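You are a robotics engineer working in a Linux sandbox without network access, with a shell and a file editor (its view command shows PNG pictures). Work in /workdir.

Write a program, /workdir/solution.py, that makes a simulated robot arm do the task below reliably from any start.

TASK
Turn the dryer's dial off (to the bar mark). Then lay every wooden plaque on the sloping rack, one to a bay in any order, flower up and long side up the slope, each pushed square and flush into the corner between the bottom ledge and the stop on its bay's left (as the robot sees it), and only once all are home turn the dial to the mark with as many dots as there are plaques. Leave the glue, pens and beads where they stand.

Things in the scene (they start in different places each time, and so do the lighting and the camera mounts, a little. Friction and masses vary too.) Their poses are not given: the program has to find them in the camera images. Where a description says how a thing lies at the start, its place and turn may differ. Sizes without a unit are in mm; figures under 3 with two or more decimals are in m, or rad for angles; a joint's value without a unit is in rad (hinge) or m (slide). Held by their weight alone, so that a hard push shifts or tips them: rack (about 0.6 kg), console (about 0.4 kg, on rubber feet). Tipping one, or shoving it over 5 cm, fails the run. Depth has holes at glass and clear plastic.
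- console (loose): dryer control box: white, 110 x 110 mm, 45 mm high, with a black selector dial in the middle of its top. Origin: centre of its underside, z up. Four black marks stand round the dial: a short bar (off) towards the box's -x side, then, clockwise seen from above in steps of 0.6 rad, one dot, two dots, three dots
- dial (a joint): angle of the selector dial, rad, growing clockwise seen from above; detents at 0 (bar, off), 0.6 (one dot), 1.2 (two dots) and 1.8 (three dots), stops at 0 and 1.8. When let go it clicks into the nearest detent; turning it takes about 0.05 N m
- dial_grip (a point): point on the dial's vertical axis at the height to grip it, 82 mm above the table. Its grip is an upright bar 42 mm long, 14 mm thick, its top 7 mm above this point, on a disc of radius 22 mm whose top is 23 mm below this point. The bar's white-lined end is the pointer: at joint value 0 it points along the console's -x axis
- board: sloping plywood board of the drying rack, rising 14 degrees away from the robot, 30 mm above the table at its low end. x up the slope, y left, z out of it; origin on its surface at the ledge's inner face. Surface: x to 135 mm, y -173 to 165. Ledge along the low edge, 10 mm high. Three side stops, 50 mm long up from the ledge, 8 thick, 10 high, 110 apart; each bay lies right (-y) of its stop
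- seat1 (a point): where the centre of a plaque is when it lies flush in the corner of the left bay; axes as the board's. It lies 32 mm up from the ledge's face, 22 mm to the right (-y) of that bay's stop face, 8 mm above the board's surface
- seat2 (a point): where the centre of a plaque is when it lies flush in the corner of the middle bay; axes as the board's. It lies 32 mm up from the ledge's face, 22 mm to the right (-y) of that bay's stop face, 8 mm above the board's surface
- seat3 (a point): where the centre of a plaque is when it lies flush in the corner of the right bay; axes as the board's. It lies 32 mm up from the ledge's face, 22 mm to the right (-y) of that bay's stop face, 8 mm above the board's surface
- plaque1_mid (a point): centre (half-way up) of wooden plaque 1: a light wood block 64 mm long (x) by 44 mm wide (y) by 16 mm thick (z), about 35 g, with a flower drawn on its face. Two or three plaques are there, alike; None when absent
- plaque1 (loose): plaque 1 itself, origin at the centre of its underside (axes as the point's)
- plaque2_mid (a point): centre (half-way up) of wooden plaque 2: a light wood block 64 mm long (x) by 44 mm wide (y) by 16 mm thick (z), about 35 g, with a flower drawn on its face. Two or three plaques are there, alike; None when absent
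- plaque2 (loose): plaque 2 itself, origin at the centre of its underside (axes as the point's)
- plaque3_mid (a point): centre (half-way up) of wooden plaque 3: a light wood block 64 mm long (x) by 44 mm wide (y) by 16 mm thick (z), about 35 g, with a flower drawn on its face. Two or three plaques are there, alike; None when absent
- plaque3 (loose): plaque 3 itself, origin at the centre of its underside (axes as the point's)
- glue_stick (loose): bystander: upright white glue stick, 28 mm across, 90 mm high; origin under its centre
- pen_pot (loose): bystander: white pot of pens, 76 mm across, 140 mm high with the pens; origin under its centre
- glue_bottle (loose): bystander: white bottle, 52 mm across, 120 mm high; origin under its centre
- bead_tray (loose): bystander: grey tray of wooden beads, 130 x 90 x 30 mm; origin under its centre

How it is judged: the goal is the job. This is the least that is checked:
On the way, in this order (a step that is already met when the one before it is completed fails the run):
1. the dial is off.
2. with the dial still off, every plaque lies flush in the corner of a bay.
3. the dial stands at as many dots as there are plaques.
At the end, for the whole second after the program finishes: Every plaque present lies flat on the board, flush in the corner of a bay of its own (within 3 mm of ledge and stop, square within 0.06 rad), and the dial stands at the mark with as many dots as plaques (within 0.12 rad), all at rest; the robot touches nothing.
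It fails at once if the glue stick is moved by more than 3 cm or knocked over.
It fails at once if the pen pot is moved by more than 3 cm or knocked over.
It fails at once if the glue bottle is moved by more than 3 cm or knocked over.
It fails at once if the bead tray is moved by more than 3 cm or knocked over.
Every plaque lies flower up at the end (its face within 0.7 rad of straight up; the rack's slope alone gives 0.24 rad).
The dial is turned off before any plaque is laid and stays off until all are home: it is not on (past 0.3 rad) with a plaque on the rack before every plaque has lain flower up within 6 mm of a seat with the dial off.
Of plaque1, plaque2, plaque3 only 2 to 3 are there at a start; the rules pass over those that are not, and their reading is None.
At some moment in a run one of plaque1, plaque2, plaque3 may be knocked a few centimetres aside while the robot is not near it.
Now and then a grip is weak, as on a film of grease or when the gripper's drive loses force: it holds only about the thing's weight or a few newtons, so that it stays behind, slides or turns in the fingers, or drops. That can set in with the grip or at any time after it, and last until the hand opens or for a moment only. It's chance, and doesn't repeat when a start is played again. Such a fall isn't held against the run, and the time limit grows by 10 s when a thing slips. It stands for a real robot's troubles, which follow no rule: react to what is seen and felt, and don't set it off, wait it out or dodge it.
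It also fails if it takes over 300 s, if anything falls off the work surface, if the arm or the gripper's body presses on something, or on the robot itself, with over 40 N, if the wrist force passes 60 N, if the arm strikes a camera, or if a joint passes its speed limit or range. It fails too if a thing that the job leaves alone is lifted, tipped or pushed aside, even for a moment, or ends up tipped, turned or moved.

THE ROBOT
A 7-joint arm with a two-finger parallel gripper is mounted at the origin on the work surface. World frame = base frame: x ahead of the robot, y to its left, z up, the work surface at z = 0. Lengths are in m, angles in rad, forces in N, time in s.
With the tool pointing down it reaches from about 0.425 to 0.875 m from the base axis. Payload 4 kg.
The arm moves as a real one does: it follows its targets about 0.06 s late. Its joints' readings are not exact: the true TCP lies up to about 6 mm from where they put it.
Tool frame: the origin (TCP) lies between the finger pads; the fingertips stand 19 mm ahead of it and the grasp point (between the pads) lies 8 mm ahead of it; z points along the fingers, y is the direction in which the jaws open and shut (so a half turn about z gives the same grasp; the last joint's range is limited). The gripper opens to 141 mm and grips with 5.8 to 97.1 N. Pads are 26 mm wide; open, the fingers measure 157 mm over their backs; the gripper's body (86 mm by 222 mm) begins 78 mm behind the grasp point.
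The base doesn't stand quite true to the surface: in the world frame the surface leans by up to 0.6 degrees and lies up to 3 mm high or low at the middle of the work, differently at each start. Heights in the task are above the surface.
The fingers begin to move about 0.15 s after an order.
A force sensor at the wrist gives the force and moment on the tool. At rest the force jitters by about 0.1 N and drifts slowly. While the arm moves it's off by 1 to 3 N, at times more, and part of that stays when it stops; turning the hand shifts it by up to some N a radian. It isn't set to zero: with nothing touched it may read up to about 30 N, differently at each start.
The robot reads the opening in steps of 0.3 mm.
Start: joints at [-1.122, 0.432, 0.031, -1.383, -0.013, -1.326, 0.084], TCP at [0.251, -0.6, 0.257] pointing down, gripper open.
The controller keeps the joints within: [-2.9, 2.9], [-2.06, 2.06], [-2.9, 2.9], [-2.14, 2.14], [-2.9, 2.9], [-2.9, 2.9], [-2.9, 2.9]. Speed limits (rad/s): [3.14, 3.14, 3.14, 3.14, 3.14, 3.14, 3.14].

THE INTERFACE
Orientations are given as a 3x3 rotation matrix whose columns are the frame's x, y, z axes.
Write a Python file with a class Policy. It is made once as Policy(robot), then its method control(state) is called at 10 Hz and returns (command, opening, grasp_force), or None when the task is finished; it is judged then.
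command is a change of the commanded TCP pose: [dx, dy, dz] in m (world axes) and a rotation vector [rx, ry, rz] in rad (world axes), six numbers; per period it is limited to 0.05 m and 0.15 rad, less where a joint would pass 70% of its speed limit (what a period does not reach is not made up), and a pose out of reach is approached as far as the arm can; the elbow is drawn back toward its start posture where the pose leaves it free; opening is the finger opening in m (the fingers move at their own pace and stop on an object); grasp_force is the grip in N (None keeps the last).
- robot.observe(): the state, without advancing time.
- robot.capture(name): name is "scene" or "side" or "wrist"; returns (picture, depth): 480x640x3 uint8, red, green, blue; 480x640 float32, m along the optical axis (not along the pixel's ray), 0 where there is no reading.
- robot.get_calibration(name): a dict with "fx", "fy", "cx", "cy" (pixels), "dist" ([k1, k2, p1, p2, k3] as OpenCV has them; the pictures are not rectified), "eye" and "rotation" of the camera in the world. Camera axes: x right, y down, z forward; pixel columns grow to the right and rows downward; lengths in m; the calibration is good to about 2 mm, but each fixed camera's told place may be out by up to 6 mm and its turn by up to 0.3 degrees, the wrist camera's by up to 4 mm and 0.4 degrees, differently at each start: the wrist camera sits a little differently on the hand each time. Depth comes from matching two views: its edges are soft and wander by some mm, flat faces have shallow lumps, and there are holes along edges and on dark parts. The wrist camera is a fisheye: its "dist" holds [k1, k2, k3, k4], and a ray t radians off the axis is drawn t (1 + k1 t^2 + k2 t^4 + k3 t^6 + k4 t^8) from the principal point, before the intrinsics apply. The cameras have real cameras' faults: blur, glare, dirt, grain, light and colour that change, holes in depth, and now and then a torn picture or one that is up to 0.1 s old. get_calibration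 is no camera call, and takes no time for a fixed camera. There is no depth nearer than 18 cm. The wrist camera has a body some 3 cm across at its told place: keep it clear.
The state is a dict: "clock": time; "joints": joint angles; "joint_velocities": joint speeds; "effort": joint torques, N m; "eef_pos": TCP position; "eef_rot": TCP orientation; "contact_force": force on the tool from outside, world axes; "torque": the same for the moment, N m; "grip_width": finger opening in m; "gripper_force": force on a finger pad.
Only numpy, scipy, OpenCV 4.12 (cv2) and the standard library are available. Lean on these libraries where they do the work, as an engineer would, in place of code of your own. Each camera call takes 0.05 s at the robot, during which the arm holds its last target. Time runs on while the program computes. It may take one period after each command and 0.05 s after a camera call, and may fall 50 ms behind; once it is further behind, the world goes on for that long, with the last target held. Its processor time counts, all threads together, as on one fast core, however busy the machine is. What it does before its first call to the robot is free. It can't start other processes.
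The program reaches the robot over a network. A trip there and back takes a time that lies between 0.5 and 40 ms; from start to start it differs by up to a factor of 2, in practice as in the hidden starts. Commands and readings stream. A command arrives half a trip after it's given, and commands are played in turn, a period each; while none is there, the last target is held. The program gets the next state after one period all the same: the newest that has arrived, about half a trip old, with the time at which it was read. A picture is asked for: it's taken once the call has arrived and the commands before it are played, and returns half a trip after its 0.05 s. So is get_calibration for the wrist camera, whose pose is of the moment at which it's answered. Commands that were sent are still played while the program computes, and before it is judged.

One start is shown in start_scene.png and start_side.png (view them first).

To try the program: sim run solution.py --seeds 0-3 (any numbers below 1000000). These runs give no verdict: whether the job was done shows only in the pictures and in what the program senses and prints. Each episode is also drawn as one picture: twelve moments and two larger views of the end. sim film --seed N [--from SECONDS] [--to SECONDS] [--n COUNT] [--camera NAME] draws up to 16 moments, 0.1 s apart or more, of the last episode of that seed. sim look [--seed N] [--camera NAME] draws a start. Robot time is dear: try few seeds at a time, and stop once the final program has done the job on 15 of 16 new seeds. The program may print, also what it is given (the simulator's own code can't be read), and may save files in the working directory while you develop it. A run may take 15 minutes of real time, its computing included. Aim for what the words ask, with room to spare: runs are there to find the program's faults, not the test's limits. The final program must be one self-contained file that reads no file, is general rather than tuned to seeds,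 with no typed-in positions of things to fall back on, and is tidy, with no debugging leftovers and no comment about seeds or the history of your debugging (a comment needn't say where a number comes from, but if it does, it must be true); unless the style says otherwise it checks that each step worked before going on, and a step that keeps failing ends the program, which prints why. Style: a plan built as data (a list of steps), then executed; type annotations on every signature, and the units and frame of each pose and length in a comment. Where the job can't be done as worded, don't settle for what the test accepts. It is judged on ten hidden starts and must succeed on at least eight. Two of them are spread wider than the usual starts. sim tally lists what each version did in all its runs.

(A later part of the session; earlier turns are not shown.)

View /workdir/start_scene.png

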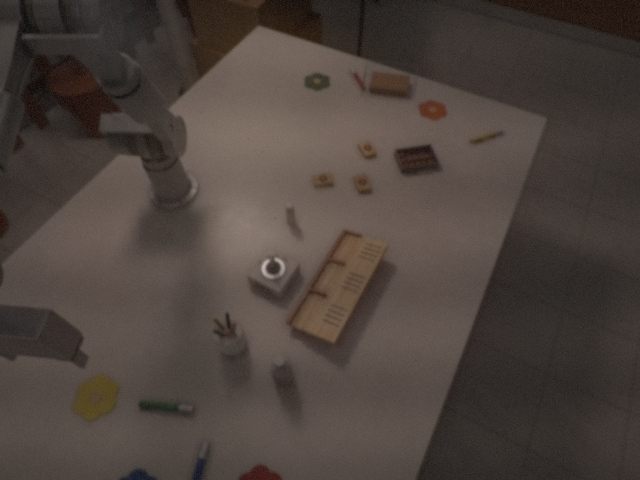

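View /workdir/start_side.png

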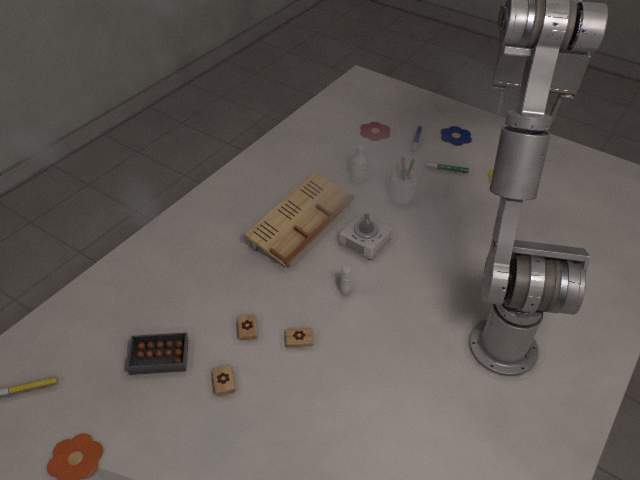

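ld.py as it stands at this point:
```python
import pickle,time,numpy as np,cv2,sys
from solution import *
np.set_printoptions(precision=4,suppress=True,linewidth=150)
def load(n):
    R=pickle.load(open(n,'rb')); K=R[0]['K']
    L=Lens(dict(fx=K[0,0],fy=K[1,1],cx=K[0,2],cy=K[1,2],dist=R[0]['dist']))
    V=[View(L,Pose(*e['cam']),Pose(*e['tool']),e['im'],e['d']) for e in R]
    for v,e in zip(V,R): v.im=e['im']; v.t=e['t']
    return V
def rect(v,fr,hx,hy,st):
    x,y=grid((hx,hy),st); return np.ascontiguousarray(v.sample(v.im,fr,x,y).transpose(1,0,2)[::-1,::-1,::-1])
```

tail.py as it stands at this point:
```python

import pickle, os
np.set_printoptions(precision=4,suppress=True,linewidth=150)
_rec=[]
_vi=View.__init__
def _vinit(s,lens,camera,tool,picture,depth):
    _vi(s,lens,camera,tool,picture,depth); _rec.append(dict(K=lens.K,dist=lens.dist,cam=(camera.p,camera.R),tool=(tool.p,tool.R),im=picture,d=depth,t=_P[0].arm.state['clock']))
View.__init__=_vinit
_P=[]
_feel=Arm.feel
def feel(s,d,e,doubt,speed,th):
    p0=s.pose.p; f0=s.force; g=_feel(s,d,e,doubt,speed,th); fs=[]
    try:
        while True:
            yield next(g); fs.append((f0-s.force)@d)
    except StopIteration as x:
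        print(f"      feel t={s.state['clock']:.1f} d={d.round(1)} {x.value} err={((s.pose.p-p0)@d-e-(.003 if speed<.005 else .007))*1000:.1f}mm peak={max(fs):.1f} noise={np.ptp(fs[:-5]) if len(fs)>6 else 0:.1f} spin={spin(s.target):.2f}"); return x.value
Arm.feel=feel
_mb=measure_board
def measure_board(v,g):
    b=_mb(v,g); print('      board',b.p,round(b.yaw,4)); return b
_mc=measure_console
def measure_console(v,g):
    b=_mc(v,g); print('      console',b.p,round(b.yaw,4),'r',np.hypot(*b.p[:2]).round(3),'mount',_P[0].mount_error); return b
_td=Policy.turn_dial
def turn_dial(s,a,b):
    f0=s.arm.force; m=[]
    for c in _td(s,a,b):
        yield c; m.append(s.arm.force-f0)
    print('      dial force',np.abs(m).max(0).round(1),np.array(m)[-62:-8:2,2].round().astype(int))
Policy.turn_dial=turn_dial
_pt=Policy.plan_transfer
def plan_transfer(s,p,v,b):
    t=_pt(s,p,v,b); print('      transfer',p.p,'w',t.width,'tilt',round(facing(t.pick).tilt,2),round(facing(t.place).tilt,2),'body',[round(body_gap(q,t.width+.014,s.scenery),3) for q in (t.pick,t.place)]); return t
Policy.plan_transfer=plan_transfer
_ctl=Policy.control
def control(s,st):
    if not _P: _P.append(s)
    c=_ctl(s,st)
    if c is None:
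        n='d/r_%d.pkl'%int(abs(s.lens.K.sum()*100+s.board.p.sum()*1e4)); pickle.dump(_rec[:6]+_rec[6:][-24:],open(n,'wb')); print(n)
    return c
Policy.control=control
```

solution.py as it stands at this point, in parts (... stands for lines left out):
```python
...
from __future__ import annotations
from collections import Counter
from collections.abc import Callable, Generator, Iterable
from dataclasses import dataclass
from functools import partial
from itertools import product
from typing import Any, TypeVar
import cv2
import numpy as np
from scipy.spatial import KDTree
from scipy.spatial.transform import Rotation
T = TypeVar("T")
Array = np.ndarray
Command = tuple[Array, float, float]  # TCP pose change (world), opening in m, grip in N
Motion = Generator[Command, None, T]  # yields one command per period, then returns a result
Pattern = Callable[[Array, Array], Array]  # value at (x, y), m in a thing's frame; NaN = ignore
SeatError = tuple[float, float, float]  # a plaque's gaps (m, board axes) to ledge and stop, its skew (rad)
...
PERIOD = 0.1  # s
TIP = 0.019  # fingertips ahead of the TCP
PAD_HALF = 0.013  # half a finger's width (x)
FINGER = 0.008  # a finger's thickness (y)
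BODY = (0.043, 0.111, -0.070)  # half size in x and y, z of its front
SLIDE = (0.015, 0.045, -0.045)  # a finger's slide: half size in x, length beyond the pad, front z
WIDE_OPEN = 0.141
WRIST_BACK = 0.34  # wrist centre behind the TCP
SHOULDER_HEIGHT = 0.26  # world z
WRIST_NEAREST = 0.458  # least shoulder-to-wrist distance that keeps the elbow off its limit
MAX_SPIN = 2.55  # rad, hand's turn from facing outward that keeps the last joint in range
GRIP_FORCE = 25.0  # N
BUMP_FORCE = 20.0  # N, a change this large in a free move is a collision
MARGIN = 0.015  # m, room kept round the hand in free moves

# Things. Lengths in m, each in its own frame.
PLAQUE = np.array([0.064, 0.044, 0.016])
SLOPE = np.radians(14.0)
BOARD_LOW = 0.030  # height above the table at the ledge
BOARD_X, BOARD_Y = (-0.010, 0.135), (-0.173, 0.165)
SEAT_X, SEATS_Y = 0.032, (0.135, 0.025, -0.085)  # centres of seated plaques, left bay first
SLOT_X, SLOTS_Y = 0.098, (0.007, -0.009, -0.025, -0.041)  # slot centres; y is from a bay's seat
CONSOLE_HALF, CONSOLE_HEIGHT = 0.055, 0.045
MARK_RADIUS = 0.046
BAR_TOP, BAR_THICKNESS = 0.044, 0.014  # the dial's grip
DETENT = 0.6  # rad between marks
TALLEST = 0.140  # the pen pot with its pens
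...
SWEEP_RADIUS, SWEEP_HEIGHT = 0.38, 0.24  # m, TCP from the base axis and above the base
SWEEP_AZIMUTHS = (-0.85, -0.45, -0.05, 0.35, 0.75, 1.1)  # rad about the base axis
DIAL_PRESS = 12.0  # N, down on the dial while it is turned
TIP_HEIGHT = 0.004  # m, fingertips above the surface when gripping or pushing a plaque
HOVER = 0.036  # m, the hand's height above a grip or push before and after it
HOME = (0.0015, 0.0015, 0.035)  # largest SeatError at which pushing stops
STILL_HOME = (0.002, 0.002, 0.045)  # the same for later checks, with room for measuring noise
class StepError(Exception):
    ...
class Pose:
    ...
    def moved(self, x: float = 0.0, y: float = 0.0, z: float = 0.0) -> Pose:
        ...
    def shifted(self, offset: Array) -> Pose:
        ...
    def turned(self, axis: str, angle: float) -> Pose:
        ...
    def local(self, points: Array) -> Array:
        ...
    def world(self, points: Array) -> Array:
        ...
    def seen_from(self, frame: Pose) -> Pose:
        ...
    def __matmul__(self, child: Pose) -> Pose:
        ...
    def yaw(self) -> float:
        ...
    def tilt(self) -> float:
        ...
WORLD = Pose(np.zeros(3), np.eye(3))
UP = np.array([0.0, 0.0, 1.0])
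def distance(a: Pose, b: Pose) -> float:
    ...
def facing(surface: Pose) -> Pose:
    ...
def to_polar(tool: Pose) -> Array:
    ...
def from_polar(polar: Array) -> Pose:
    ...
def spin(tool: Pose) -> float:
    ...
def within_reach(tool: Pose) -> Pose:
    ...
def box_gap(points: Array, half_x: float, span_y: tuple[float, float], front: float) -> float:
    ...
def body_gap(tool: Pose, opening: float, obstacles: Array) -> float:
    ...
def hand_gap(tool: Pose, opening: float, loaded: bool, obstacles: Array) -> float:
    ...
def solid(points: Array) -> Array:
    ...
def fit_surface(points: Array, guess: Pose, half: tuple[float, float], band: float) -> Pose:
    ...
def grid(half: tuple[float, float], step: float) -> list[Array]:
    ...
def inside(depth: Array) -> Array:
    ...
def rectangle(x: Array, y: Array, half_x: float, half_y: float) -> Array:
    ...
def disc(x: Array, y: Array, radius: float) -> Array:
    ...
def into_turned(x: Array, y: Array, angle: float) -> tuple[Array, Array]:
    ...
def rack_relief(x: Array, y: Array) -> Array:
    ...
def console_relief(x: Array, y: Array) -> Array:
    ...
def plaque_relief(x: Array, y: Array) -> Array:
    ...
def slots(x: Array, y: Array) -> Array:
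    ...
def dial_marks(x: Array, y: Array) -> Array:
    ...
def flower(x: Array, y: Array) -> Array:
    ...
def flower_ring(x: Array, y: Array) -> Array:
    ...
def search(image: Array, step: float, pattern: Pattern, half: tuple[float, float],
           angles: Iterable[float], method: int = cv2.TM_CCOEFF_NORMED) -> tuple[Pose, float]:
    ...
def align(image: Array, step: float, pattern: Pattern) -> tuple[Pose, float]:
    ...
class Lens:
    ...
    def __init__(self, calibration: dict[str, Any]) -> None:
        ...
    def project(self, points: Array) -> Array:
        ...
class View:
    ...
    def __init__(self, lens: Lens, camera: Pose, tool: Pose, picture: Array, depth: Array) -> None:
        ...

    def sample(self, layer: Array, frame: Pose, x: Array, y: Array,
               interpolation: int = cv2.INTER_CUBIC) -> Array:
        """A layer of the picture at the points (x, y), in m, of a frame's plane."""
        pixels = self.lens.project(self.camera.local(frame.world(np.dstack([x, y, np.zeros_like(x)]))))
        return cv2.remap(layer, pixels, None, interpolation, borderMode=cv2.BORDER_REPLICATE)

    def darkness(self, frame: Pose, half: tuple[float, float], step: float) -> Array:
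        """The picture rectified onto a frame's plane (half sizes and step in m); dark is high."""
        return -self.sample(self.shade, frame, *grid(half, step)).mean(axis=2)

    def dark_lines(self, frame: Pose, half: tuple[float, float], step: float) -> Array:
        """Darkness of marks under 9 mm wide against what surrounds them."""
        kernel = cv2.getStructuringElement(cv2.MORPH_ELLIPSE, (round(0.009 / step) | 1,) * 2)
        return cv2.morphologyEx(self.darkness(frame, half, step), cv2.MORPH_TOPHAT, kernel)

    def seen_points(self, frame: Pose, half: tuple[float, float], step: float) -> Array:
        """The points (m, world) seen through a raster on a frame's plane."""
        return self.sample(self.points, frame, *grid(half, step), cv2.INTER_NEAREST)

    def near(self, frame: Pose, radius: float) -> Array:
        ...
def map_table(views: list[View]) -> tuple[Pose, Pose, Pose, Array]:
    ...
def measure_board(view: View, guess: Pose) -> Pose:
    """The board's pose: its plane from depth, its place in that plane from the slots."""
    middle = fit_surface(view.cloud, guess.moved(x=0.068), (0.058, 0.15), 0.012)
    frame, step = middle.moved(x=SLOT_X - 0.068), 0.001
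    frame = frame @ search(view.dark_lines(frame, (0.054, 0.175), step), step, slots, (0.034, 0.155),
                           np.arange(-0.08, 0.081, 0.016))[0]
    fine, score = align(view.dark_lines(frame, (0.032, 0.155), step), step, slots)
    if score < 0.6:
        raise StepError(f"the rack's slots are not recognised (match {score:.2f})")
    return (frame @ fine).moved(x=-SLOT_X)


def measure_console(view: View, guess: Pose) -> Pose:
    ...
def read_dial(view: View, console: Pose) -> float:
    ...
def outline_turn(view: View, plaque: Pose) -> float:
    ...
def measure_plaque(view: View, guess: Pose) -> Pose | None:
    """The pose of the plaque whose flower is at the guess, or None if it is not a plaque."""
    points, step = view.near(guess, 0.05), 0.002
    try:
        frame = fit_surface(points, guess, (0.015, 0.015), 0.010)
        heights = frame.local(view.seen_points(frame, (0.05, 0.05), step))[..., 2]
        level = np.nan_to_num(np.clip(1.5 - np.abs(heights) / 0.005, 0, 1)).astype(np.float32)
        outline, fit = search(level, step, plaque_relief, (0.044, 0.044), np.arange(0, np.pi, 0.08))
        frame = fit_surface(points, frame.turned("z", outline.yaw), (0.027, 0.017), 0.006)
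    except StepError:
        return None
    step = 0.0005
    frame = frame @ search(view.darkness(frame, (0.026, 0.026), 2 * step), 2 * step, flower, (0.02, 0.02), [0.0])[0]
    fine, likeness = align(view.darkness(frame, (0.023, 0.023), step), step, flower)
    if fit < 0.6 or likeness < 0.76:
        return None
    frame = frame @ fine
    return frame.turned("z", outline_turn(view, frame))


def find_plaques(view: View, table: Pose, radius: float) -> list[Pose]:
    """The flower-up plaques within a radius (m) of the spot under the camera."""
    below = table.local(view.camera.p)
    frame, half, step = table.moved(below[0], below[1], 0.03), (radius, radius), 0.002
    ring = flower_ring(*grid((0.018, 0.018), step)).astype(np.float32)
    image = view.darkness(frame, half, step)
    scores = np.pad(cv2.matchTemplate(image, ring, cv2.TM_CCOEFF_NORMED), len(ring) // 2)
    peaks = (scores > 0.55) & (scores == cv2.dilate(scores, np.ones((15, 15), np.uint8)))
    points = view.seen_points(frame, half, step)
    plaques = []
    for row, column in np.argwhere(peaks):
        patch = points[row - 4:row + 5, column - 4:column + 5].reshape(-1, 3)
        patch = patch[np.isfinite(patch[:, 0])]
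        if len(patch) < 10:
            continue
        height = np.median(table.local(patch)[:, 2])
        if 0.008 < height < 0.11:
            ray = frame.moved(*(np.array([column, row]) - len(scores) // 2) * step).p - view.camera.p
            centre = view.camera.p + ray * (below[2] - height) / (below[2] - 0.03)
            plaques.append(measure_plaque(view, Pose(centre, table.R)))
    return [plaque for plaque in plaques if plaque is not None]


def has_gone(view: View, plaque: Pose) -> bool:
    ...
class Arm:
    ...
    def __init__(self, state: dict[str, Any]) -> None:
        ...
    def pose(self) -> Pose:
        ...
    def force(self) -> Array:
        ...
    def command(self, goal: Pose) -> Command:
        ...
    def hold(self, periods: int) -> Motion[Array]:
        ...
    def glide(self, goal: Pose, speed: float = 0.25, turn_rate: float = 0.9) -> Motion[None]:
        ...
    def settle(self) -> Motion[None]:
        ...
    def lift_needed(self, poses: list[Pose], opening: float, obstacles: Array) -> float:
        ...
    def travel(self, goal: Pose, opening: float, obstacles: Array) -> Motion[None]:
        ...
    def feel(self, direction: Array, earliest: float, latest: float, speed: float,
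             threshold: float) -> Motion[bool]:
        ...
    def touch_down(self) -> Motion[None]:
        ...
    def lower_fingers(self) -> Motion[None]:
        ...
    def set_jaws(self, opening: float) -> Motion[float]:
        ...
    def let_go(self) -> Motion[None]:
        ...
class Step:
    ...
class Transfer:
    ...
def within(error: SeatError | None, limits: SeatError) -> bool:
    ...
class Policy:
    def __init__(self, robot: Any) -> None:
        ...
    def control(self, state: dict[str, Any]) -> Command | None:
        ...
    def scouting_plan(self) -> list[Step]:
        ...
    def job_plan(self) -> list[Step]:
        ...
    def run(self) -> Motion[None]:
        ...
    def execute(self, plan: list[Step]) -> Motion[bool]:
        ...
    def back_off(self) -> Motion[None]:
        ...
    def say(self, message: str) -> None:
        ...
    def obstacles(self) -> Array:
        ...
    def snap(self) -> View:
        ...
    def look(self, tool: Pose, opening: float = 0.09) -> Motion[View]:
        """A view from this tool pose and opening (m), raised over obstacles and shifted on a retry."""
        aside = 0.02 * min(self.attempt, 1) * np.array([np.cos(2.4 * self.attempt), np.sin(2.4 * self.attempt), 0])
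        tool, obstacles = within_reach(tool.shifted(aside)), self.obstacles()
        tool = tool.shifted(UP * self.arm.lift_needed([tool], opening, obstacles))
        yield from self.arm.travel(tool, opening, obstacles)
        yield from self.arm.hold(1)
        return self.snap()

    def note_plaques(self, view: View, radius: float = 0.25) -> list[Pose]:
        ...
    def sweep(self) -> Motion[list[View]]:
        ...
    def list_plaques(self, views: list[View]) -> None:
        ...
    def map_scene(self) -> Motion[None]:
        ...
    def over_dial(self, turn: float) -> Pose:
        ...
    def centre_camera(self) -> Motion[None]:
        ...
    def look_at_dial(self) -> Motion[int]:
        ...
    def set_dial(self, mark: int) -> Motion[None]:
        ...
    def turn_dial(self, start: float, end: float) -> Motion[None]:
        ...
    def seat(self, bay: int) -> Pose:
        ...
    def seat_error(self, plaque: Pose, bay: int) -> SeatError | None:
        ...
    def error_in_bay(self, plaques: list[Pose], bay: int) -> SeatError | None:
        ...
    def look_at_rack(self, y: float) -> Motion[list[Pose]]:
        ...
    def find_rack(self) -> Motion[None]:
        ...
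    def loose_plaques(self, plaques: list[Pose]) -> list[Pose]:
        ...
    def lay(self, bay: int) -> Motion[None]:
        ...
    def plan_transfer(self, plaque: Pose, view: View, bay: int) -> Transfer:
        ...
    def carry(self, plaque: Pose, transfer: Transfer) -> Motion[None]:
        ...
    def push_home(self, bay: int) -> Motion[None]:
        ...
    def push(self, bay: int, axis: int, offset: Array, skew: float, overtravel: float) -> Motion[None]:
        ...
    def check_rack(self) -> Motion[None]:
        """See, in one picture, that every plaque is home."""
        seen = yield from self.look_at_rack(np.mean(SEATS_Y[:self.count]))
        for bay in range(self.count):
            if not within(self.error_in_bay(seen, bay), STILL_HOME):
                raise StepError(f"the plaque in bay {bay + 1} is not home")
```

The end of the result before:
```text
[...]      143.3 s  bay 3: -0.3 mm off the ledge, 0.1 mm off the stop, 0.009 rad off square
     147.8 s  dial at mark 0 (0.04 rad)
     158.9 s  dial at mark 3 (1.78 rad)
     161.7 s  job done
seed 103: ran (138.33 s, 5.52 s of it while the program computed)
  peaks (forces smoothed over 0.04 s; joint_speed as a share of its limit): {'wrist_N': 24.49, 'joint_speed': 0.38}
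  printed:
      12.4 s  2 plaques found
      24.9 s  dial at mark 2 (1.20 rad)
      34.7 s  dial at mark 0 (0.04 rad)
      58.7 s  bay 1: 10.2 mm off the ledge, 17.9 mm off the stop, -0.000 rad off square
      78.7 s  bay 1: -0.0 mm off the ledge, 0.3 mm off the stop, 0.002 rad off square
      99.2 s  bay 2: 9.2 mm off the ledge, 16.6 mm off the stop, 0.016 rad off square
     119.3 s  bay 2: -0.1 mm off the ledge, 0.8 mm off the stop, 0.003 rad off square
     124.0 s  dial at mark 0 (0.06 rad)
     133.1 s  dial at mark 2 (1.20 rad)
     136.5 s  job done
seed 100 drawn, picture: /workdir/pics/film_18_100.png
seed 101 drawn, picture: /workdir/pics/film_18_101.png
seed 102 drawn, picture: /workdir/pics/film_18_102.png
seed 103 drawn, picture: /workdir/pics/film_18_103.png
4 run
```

```bash
cd /workdir; sed 's/^def control(s,st):/def control(s,st):\n    if st["clock"]>90: s.program=iter(())/' tail.py > tail2.py; cat solution.py tail2.py > dev.py; sim run dev.py --seeds 100 | grep -v feel | tee log4.txt
cat > t6.py <<'E'
from ld import *
import solution as S
_al=S.align; _se=S.search; _fs=S.fit_surface
def al(i,s,p):
    r=_al(i,s,p); print('     ',p.__name__,round(r[1],2),r[0].p*1000,round(r[0].yaw,2)); return r
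def se(i,s,p,*a):
    r=_se(i,s,p,*a)
    if p is plaque_relief: print('      fit',round(r[1],2),r[0].p*1000,round(r[0].yaw,2))
    return r
V=load(sys.argv[1]); tb,bd,co,sc=map_table(V[:6]); out=[]
S.align=al;S.search=se
for v in V[6:]:
    if facing(v.tool).tilt>.2:
        print(v.t); bd=measure_board(v,bd); P=find_plaques(v,tb,.25)
        print([(q.p*1000,round(q.yaw,3),round(q.tilt,3)) for p in P for q in [p.seen_from(bd.moved(.032,SEATS_Y[0],.016))]])
        fr=bd.moved(.04,.125,.016); h=fr.local(v.seen_points(fr,(.07,.07),.0004))[...,2].T[::-1,::-1]
        hh=cv2.applyColorMap(np.nan_to_num((h+.025)/.035*255).clip(0,255).astype('u1'),cv2.COLORMAP_TURBO); hh[np.isnan(h)]=0
        out.append(np.vstack([rect(v,fr,.07,.07,.0004),hh]))
cv2.imwrite('m.png',np.hstack(out[-5:]))
E
python3 t6.py $(grep -o 'd/r_.*pkl' log4.txt)
```

View /workdir/m.png

```text
seed 100: ran (91.36 s, 3.57 s of it while the program computed)
  peaks (forces smoothed over 0.04 s; joint_speed as a share of its limit): {'wrist_N': 25.18, 'joint_speed': 0.41}
  printed:
      13.6 s  2 plaques found
          console [ 0.441  -0.2478  0.044 ] 0.2432 r 0.506 mount [0. 0. 0.]
          console [ 0.4433 -0.2432  0.0434] 0.2424 r 0.506 mount [0. 0. 0.]
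          console [ 0.4421 -0.2454  0.0433] 0.2416 r 0.506 mount [ 0.0026 -0.0001  0.    ]
      25.7 s  dial at mark 2 (1.22 rad)
          dial force [ 4.   3.1 25.1] [ 0  0  0  0  0  0 -1  1  6  9 10 11 15 25 16 14 13 12 13 13 12 13 13 13 11  8  5]
          console [ 0.4418 -0.2451  0.0434] 0.2416 r 0.505 mount [ 0.0026 -0.0001  0.    ]
      35.7 s  dial at mark 0 (0.00 rad)
          board [ 0.6246 -0.0302  0.0265] -0.1131
          transfer [0.643  0.3059 0.0118] w 0.044 tilt 0.01 0.24 body [0.033, 0.055]
          board [ 0.6238 -0.0301  0.0263] -0.1151
      56.9 s  'push home in bay 1' failed: no plaque lies flat near the bay's corner
          board [ 0.6235 -0.0301  0.0263] -0.1164
      59.9 s  bay 1: 10.0 mm off the ledge, 18.2 mm off the stop, 0.010 rad off square
          board [ 0.6236 -0.0301  0.0263] -0.1158
      80.1 s  'push home in bay 1' failed: no plaque lies flat near the bay's corner
          board [ 0.624  -0.0303  0.0264] -0.1162
      83.3 s  'push home in bay 1' failed: no plaque lies flat near the bay's corner
          board [ 0.6237 -0.0298  0.0261] -0.1174
      86.4 s  bay 1: -0.4 mm off the ledge, 1.1 mm off the stop, -0.012 rad off square
          transfer [0.3883 0.2643 0.014 ] w 0.044 tilt 0.01 0.24 body [0.106, 0.054]
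    d/r_92535.pkl
seed 100 drawn, picture: /workdir/pics/film_19_100.png
1 run
38.825
      slots 0.97 [0.0863 0.3655 0.    ] -0.01
[]
56.8833
      slots 0.94 [ 0.1168 -0.1298  0.    ] -0.0
      fit 0.31 [ 6. -6.  0.] 1.6
      flower 0.33 [ 9.3184 -0.9142  0.    ] 0.74
      fit 0.96 [0. 0. 0.] 3.04
      flower 0.75 [-0.2309 -0.1644  0.    ] -0.01
[]
59.9
      slots 0.95 [-0.2553 -0.1573  0.    ] -0.0
      fit 0.32 [ 6. -6.  0.] 1.6
      flower 0.0 [0. 0. 0.] 0.0
      fit 0.96 [0. 0. 0.] 3.04
      flower 0.85 [ 0.1883 -0.0798  0.    ] -0.03
[(array([  9.9679, -18.1808,   0.0949]), -3.132, 0.002)]
80.1083
      slots 0.95 [0.1213 0.0717 0.    ] 0.0
      fit 0.33 [ 6. -6.  0.] 1.6
      flower 0.0 [0. 0. 0.] 0.0
      fit 0.96 [-2.  2.  0.] 3.04
      flower 0.76 [-0.5129  0.1067  0.    ] -0.02
[]
83.3333
      slots 0.95 [ 0.3554 -0.17    0.    ] -0.0
      fit 0.3 [ 6. -6.  0.] 1.6
      flower 0.42 [1.0234 1.2203 0.    ] 0.52
      fit 0.95 [0. 0. 0.] 3.04
      flower 0.7 [0.2094 0.1239 0.    ] -0.01
[]
86.4417
      slots 0.92 [0.602  0.3342 0.    ] -0.0
      fit 0.96 [-2.  2.  0.] 3.04
      flower 0.79 [ 0.1594 -0.1573  0.    ] -0.02
[(array([-0.3928, -1.0515,  0.1591]), 3.13, 0.006)]
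```

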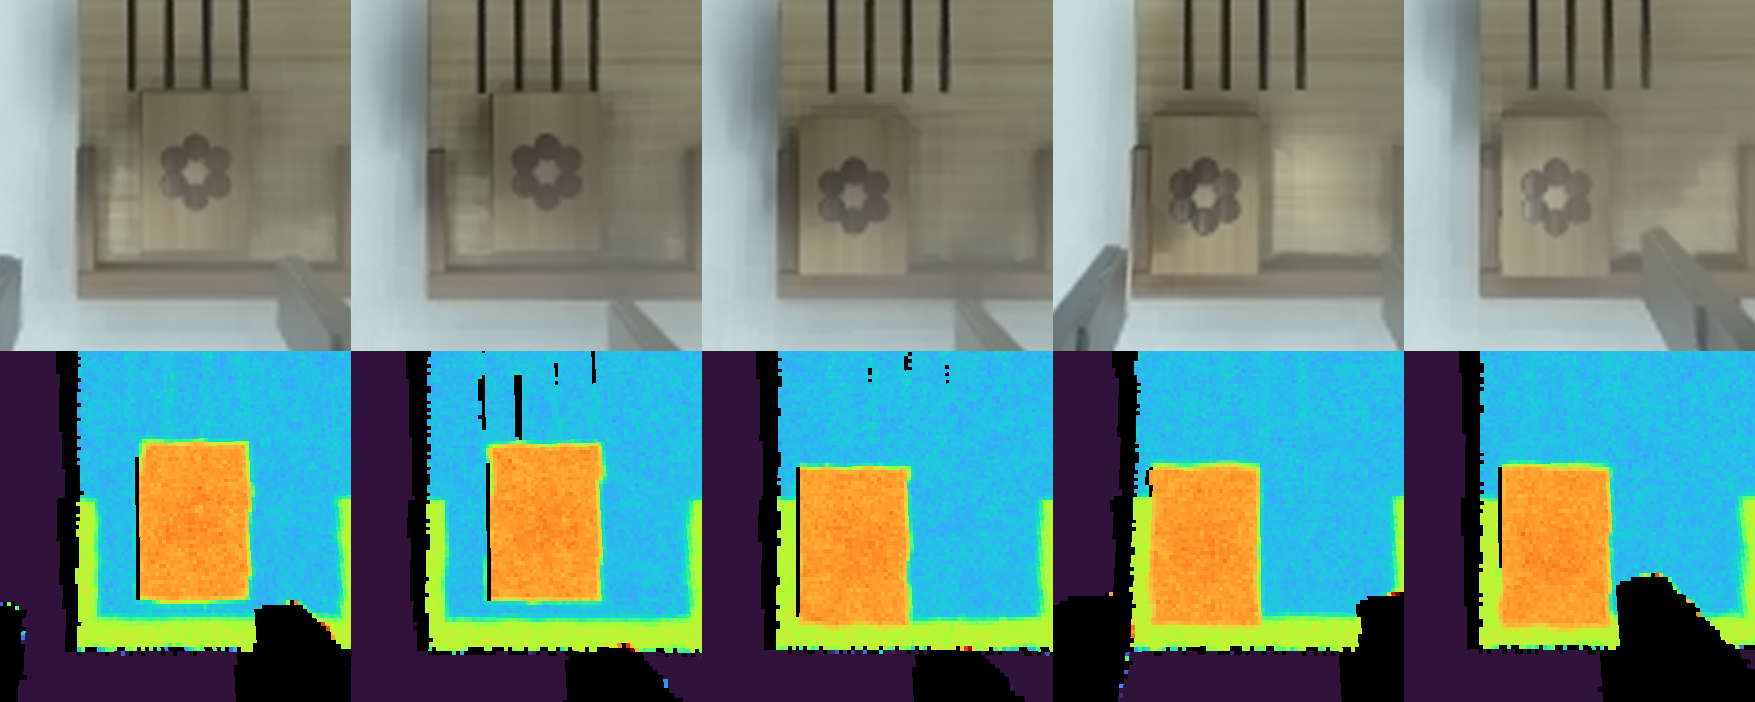

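```bash
cd /workdir; cp solution.py v_a.py; python3 - <<'E'
s=open('solution.py').read()
def rep(a,b):
    global s
    assert s.count(a)==1,a
    s=s.replace(a,b)
rep('''    def darkness(self, frame: Pose, half: tuple[float, float], step: float) -> Array:
        """The picture rectified onto a frame's plane (half sizes and step in m); dark is high."""
        return -self.sample(self.shade, frame, *grid(half, step)).mean(axis=2)

    def dark_lines(self, frame: Pose, half: tuple[float, float], step: float) -> Array:
        """Darkness of marks under 9 mm wide against what surrounds them."""
        kernel = cv2.getStructuringElement(cv2.MORPH_ELLIPSE, (round(0.009 / step) | 1,) * 2)
        return cv2.morphologyEx(self.darkness(frame, half, step), cv2.MORPH_TOPHAT, kernel)
''','''    def marks(self, frame: Pose, half: tuple[float, float], step: float, width: float = 0.009) -> Array:
        """A raster on a frame's plane of how dark marks are against what surrounds them.

        Anything broader than `width`, such as shadow and glare, drops out. All sizes are in m.
        """
        darkness = -self.sample(self.shade, frame, *grid(half, step)).mean(axis=2)
        kernel = cv2.getStructuringElement(cv2.MORPH_ELLIPSE, (round(width / step) | 1,) * 2)
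        return cv2.morphologyEx(darkness, cv2.MORPH_TOPHAT, kernel)
''')
s=s.replace("view.dark_lines(","view.marks(")
rep('''        frame = fit_surface(points, frame.turned("z", outline.yaw), (0.027, 0.017), 0.006)
''','''        if fit < 0.6:
            return None
        frame = fit_surface(points, frame.turned("z", outline.yaw), (0.027, 0.017), 0.006)
''')
rep('''    step = 0.0005
    frame = frame @ search(view.darkness(frame, (0.026, 0.026), 2 * step), 2 * step, flower, (0.02, 0.02), [0.0])[0]
    fine, likeness = align(view.darkness(frame, (0.023, 0.023), step), step, flower)
    if fit < 0.6 or likeness < 0.76:
''','''    half, step = (0.03, 0.03), 0.00075
    frame = frame @ search(view.marks(frame, half, step, PETAL_WIDTH), step, flower, (0.02, 0.02), [0.0])[0]
    fine, likeness = align(view.marks(frame, half, step, PETAL_WIDTH), step, flower)
    if fit + likeness < 1.45:
''')
rep("    image = view.darkness(frame, half, step)\n","    image = view.marks(frame, half, step, PETAL_WIDTH)\n")
rep("scores > 0.55","scores > 0.5")
rep("SLOPE = np","PETAL_WIDTH = 0.018  # a disc this wide fits nowhere inside the flower\nSLOPE = np")
open('solution.py','w').write(s)
E
cat > t7.py <<'E'
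from ld import *
import solution as S, v_a as O
_al=S.align; _se=S.search; log=[]
def al(i,s,p):
    r=_al(i,s,p)
    if p is flower: log[-1].append(round(r[1],2))
    return r
def se(i,s,p,*a):
    r=_se(i,s,p,*a)
    if p is plaque_relief: log.append([round(r[1],2)])
    return r
S.align=al;S.search=se
for n in sys.argv[1:]:
    V=load(n); tb,bd,co,sc=map_table(V[:6]); log.clear(); dif=[]; cnt=[]; T=0
    for i,v in enumerate(V):
        v.darkness=lambda *a:O.View.darkness(v,*a)
        t=time.process_time();P=find_plaques(v,tb,.45 if i<6 else .25);T+=time.process_time()-t
        Q=O.find_plaques(v,tb,.45 if i<6 else .25)
        if len(P)!=len(Q): cnt.append((i,len(P),len(Q)))
        if i>5: dif+=[distance(p,q) for p in P for q in Q if distance(p,q)<.02]
    f=sorted([l for l in log if len(l)>1],key=sum)
    print(n,round(T,1),len(log),cnt,'maxdiff',round(max(dif)*1000,2),'rej',[l for l in f if sum(l)<1.45][-3:],'acc',[l for l in f if sum(l)>=1.45][:4])
E
python3 t7.py d/r_*.pkl; python3 t6.py d/r_92535.pkl | grep -E "flower|array"
```

```text
d/r_91040.pkl 4.2 35 [] maxdiff 0.28 rej [[0.63, 0.41]] acc [[0.85, 0.95], [0.93, 0.94], [0.93, 0.95], [0.94, 0.94]]
d/r_91342.pkl 5.5 43 [] maxdiff 0.2 rej [[0.67, 0.52], [0.74, 0.56]] acc [[0.92, 0.92], [0.94, 0.91], [0.91, 0.95], [0.93, 0.94]]
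d/r_91364.pkl 5.5 47 [] maxdiff 0.22 rej [] acc [[0.92, 0.92], [0.94, 0.91], [0.91, 0.95], [0.93, 0.94]]
d/r_91382.pkl 5.5 44 [] maxdiff 0.16 rej [[0.7, 0.47]] acc [[0.94, 0.92], [0.94, 0.92], [0.93, 0.95], [0.93, 0.96]]
d/r_91683.pkl 3.9 28 [] maxdiff 0.24 rej [] acc [[0.92, 0.95], [0.93, 0.94], [0.89, 0.98], [0.95, 0.94]]
d/r_91743.pkl 5.2 41 [] maxdiff 0.21 rej [] acc [[0.71, 0.95], [0.91, 0.95], [0.91, 0.96], [0.92, 0.96]]
d/r_92199.pkl 4.7 34 [] maxdiff 0.37 rej [[0.67, 0.43]] acc [[0.66, 0.98], [0.9, 0.9], [0.95, 0.87], [0.96, 0.87]]
d/r_92439.pkl 3.1 21 [] maxdiff 0.08 rej [[0.63, 0.61]] acc [[0.92, 0.91], [0.96, 0.92], [0.94, 0.94], [0.93, 0.95]]
d/r_92472.pkl 4.9 40 [] maxdiff 0.09 rej [[0.63, 0.53], [0.69, 0.49], [0.72, 0.48]] acc [[0.93, 0.92], [0.91, 0.94], [0.88, 0.98], [0.93, 0.94]]
d/r_92535.pkl 3.0 23 [(12, 1, 0), (14, 1, 0), (15, 1, 0)] maxdiff 0.29 rej [[0.63, 0.51], [0.9, 0.48]] acc [[0.94, 0.89], [0.95, 0.88], [0.96, 0.91], [0.96, 0.92]]
d/r_92569.pkl 7.3 59 [] maxdiff 0.11 rej [] acc [[0.88, 0.92], [0.91, 0.92], [0.94, 0.92], [0.93, 0.93]]
      flower 0.94 [ 0.3037 -0.2315  0.    ] -0.02
[(array([  9.6022, -18.2114,   0.0868]), -3.138, 0.0)]
      flower 0.93 [-0.3315 -0.1301  0.    ] -0.01
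[(array([  9.7369, -18.1345,   0.0953]), -3.134, 0.002)]
      flower 0.93 [ 0.0052 -0.3748  0.    ] -0.02
[(array([ 0.0047, -0.6121,  0.0568]), -3.136, 0.006)]
      flower 0.88 [-0.3539  0.1153  0.    ] -0.03
[(array([-0.0077, -0.6677,  0.083 ]), 3.139, 0.002)]
      flower 0.91 [0.3001 0.3685 0.    ] -0.02
[(array([-0.4736, -0.7817,  0.1448]), 3.13, 0.003)]
```

```bash
cd /workdir; python3 - <<'E'
s=open('solution.py').read()
def rep(a,b):
    global s
    assert s.count(a)==1,a
    s=s.replace(a,b)
rep('''        """See, in one picture, that every plaque is home."""
        seen = yield from self.look_at_rack(np.mean(SEATS_Y[:self.count]))
        for bay in range(self.count):
            if not within(self.error_in_bay(seen, bay), STILL_HOME):
                raise StepError(f"the plaque in bay {bay + 1} is not home")
''','''        """See that every plaque is home; one that is hard to make out gets a look from either side."""
        seen = yield from self.look_at_rack(np.mean(SEATS_Y[:self.count]))
        for bay in range(self.count):
            for aside in (0.03, -0.03):  # m, board y
                if self.error_in_bay(seen, bay) is None and self.error_in_bay(self.plaques, bay):
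                    seen = (yield from self.look_at_rack(SEATS_Y[bay] + aside)) + seen
            if not within(self.error_in_bay(seen, bay), STILL_HOME):
                raise StepError(f"the plaque in bay {bay + 1} is not home")
''')
rep("aside = 0.02 * min(","aside = 0.025 * min(")
open('solution.py','w').write(s)
E
cat > t8.py <<'E'
from ld import *
V=load('d/r_92535.pkl'); tb,bd,co,sc=map_table(V[:6])
for v in V[:6]+V[-2:]: print([p.p for p in find_plaques(v,tb,.45)])
cv2.imwrite('m.png',np.vstack([np.hstack([cv2.resize(v.im[90:300,150:490,::-1],None,fx=1.85,fy=1.85) for v in W]) for W in (V[1:4],V[4:6]+V[-1:])]))
E
python3 t8.py
```

View /workdir/m.png

```text
[]
[]
[array([0.6425, 0.3074, 0.0123])]
[array([0.386 , 0.2643, 0.0139]), array([0.642 , 0.3037, 0.0117])]
[array([0.3857, 0.2613, 0.0136]), array([0.6419, 0.2999, 0.0113])]
[array([0.386 , 0.2603, 0.0136])]
[array([0.666 , 0.1004, 0.0495])]
[array([0.3884, 0.2646, 0.014 ])]
```

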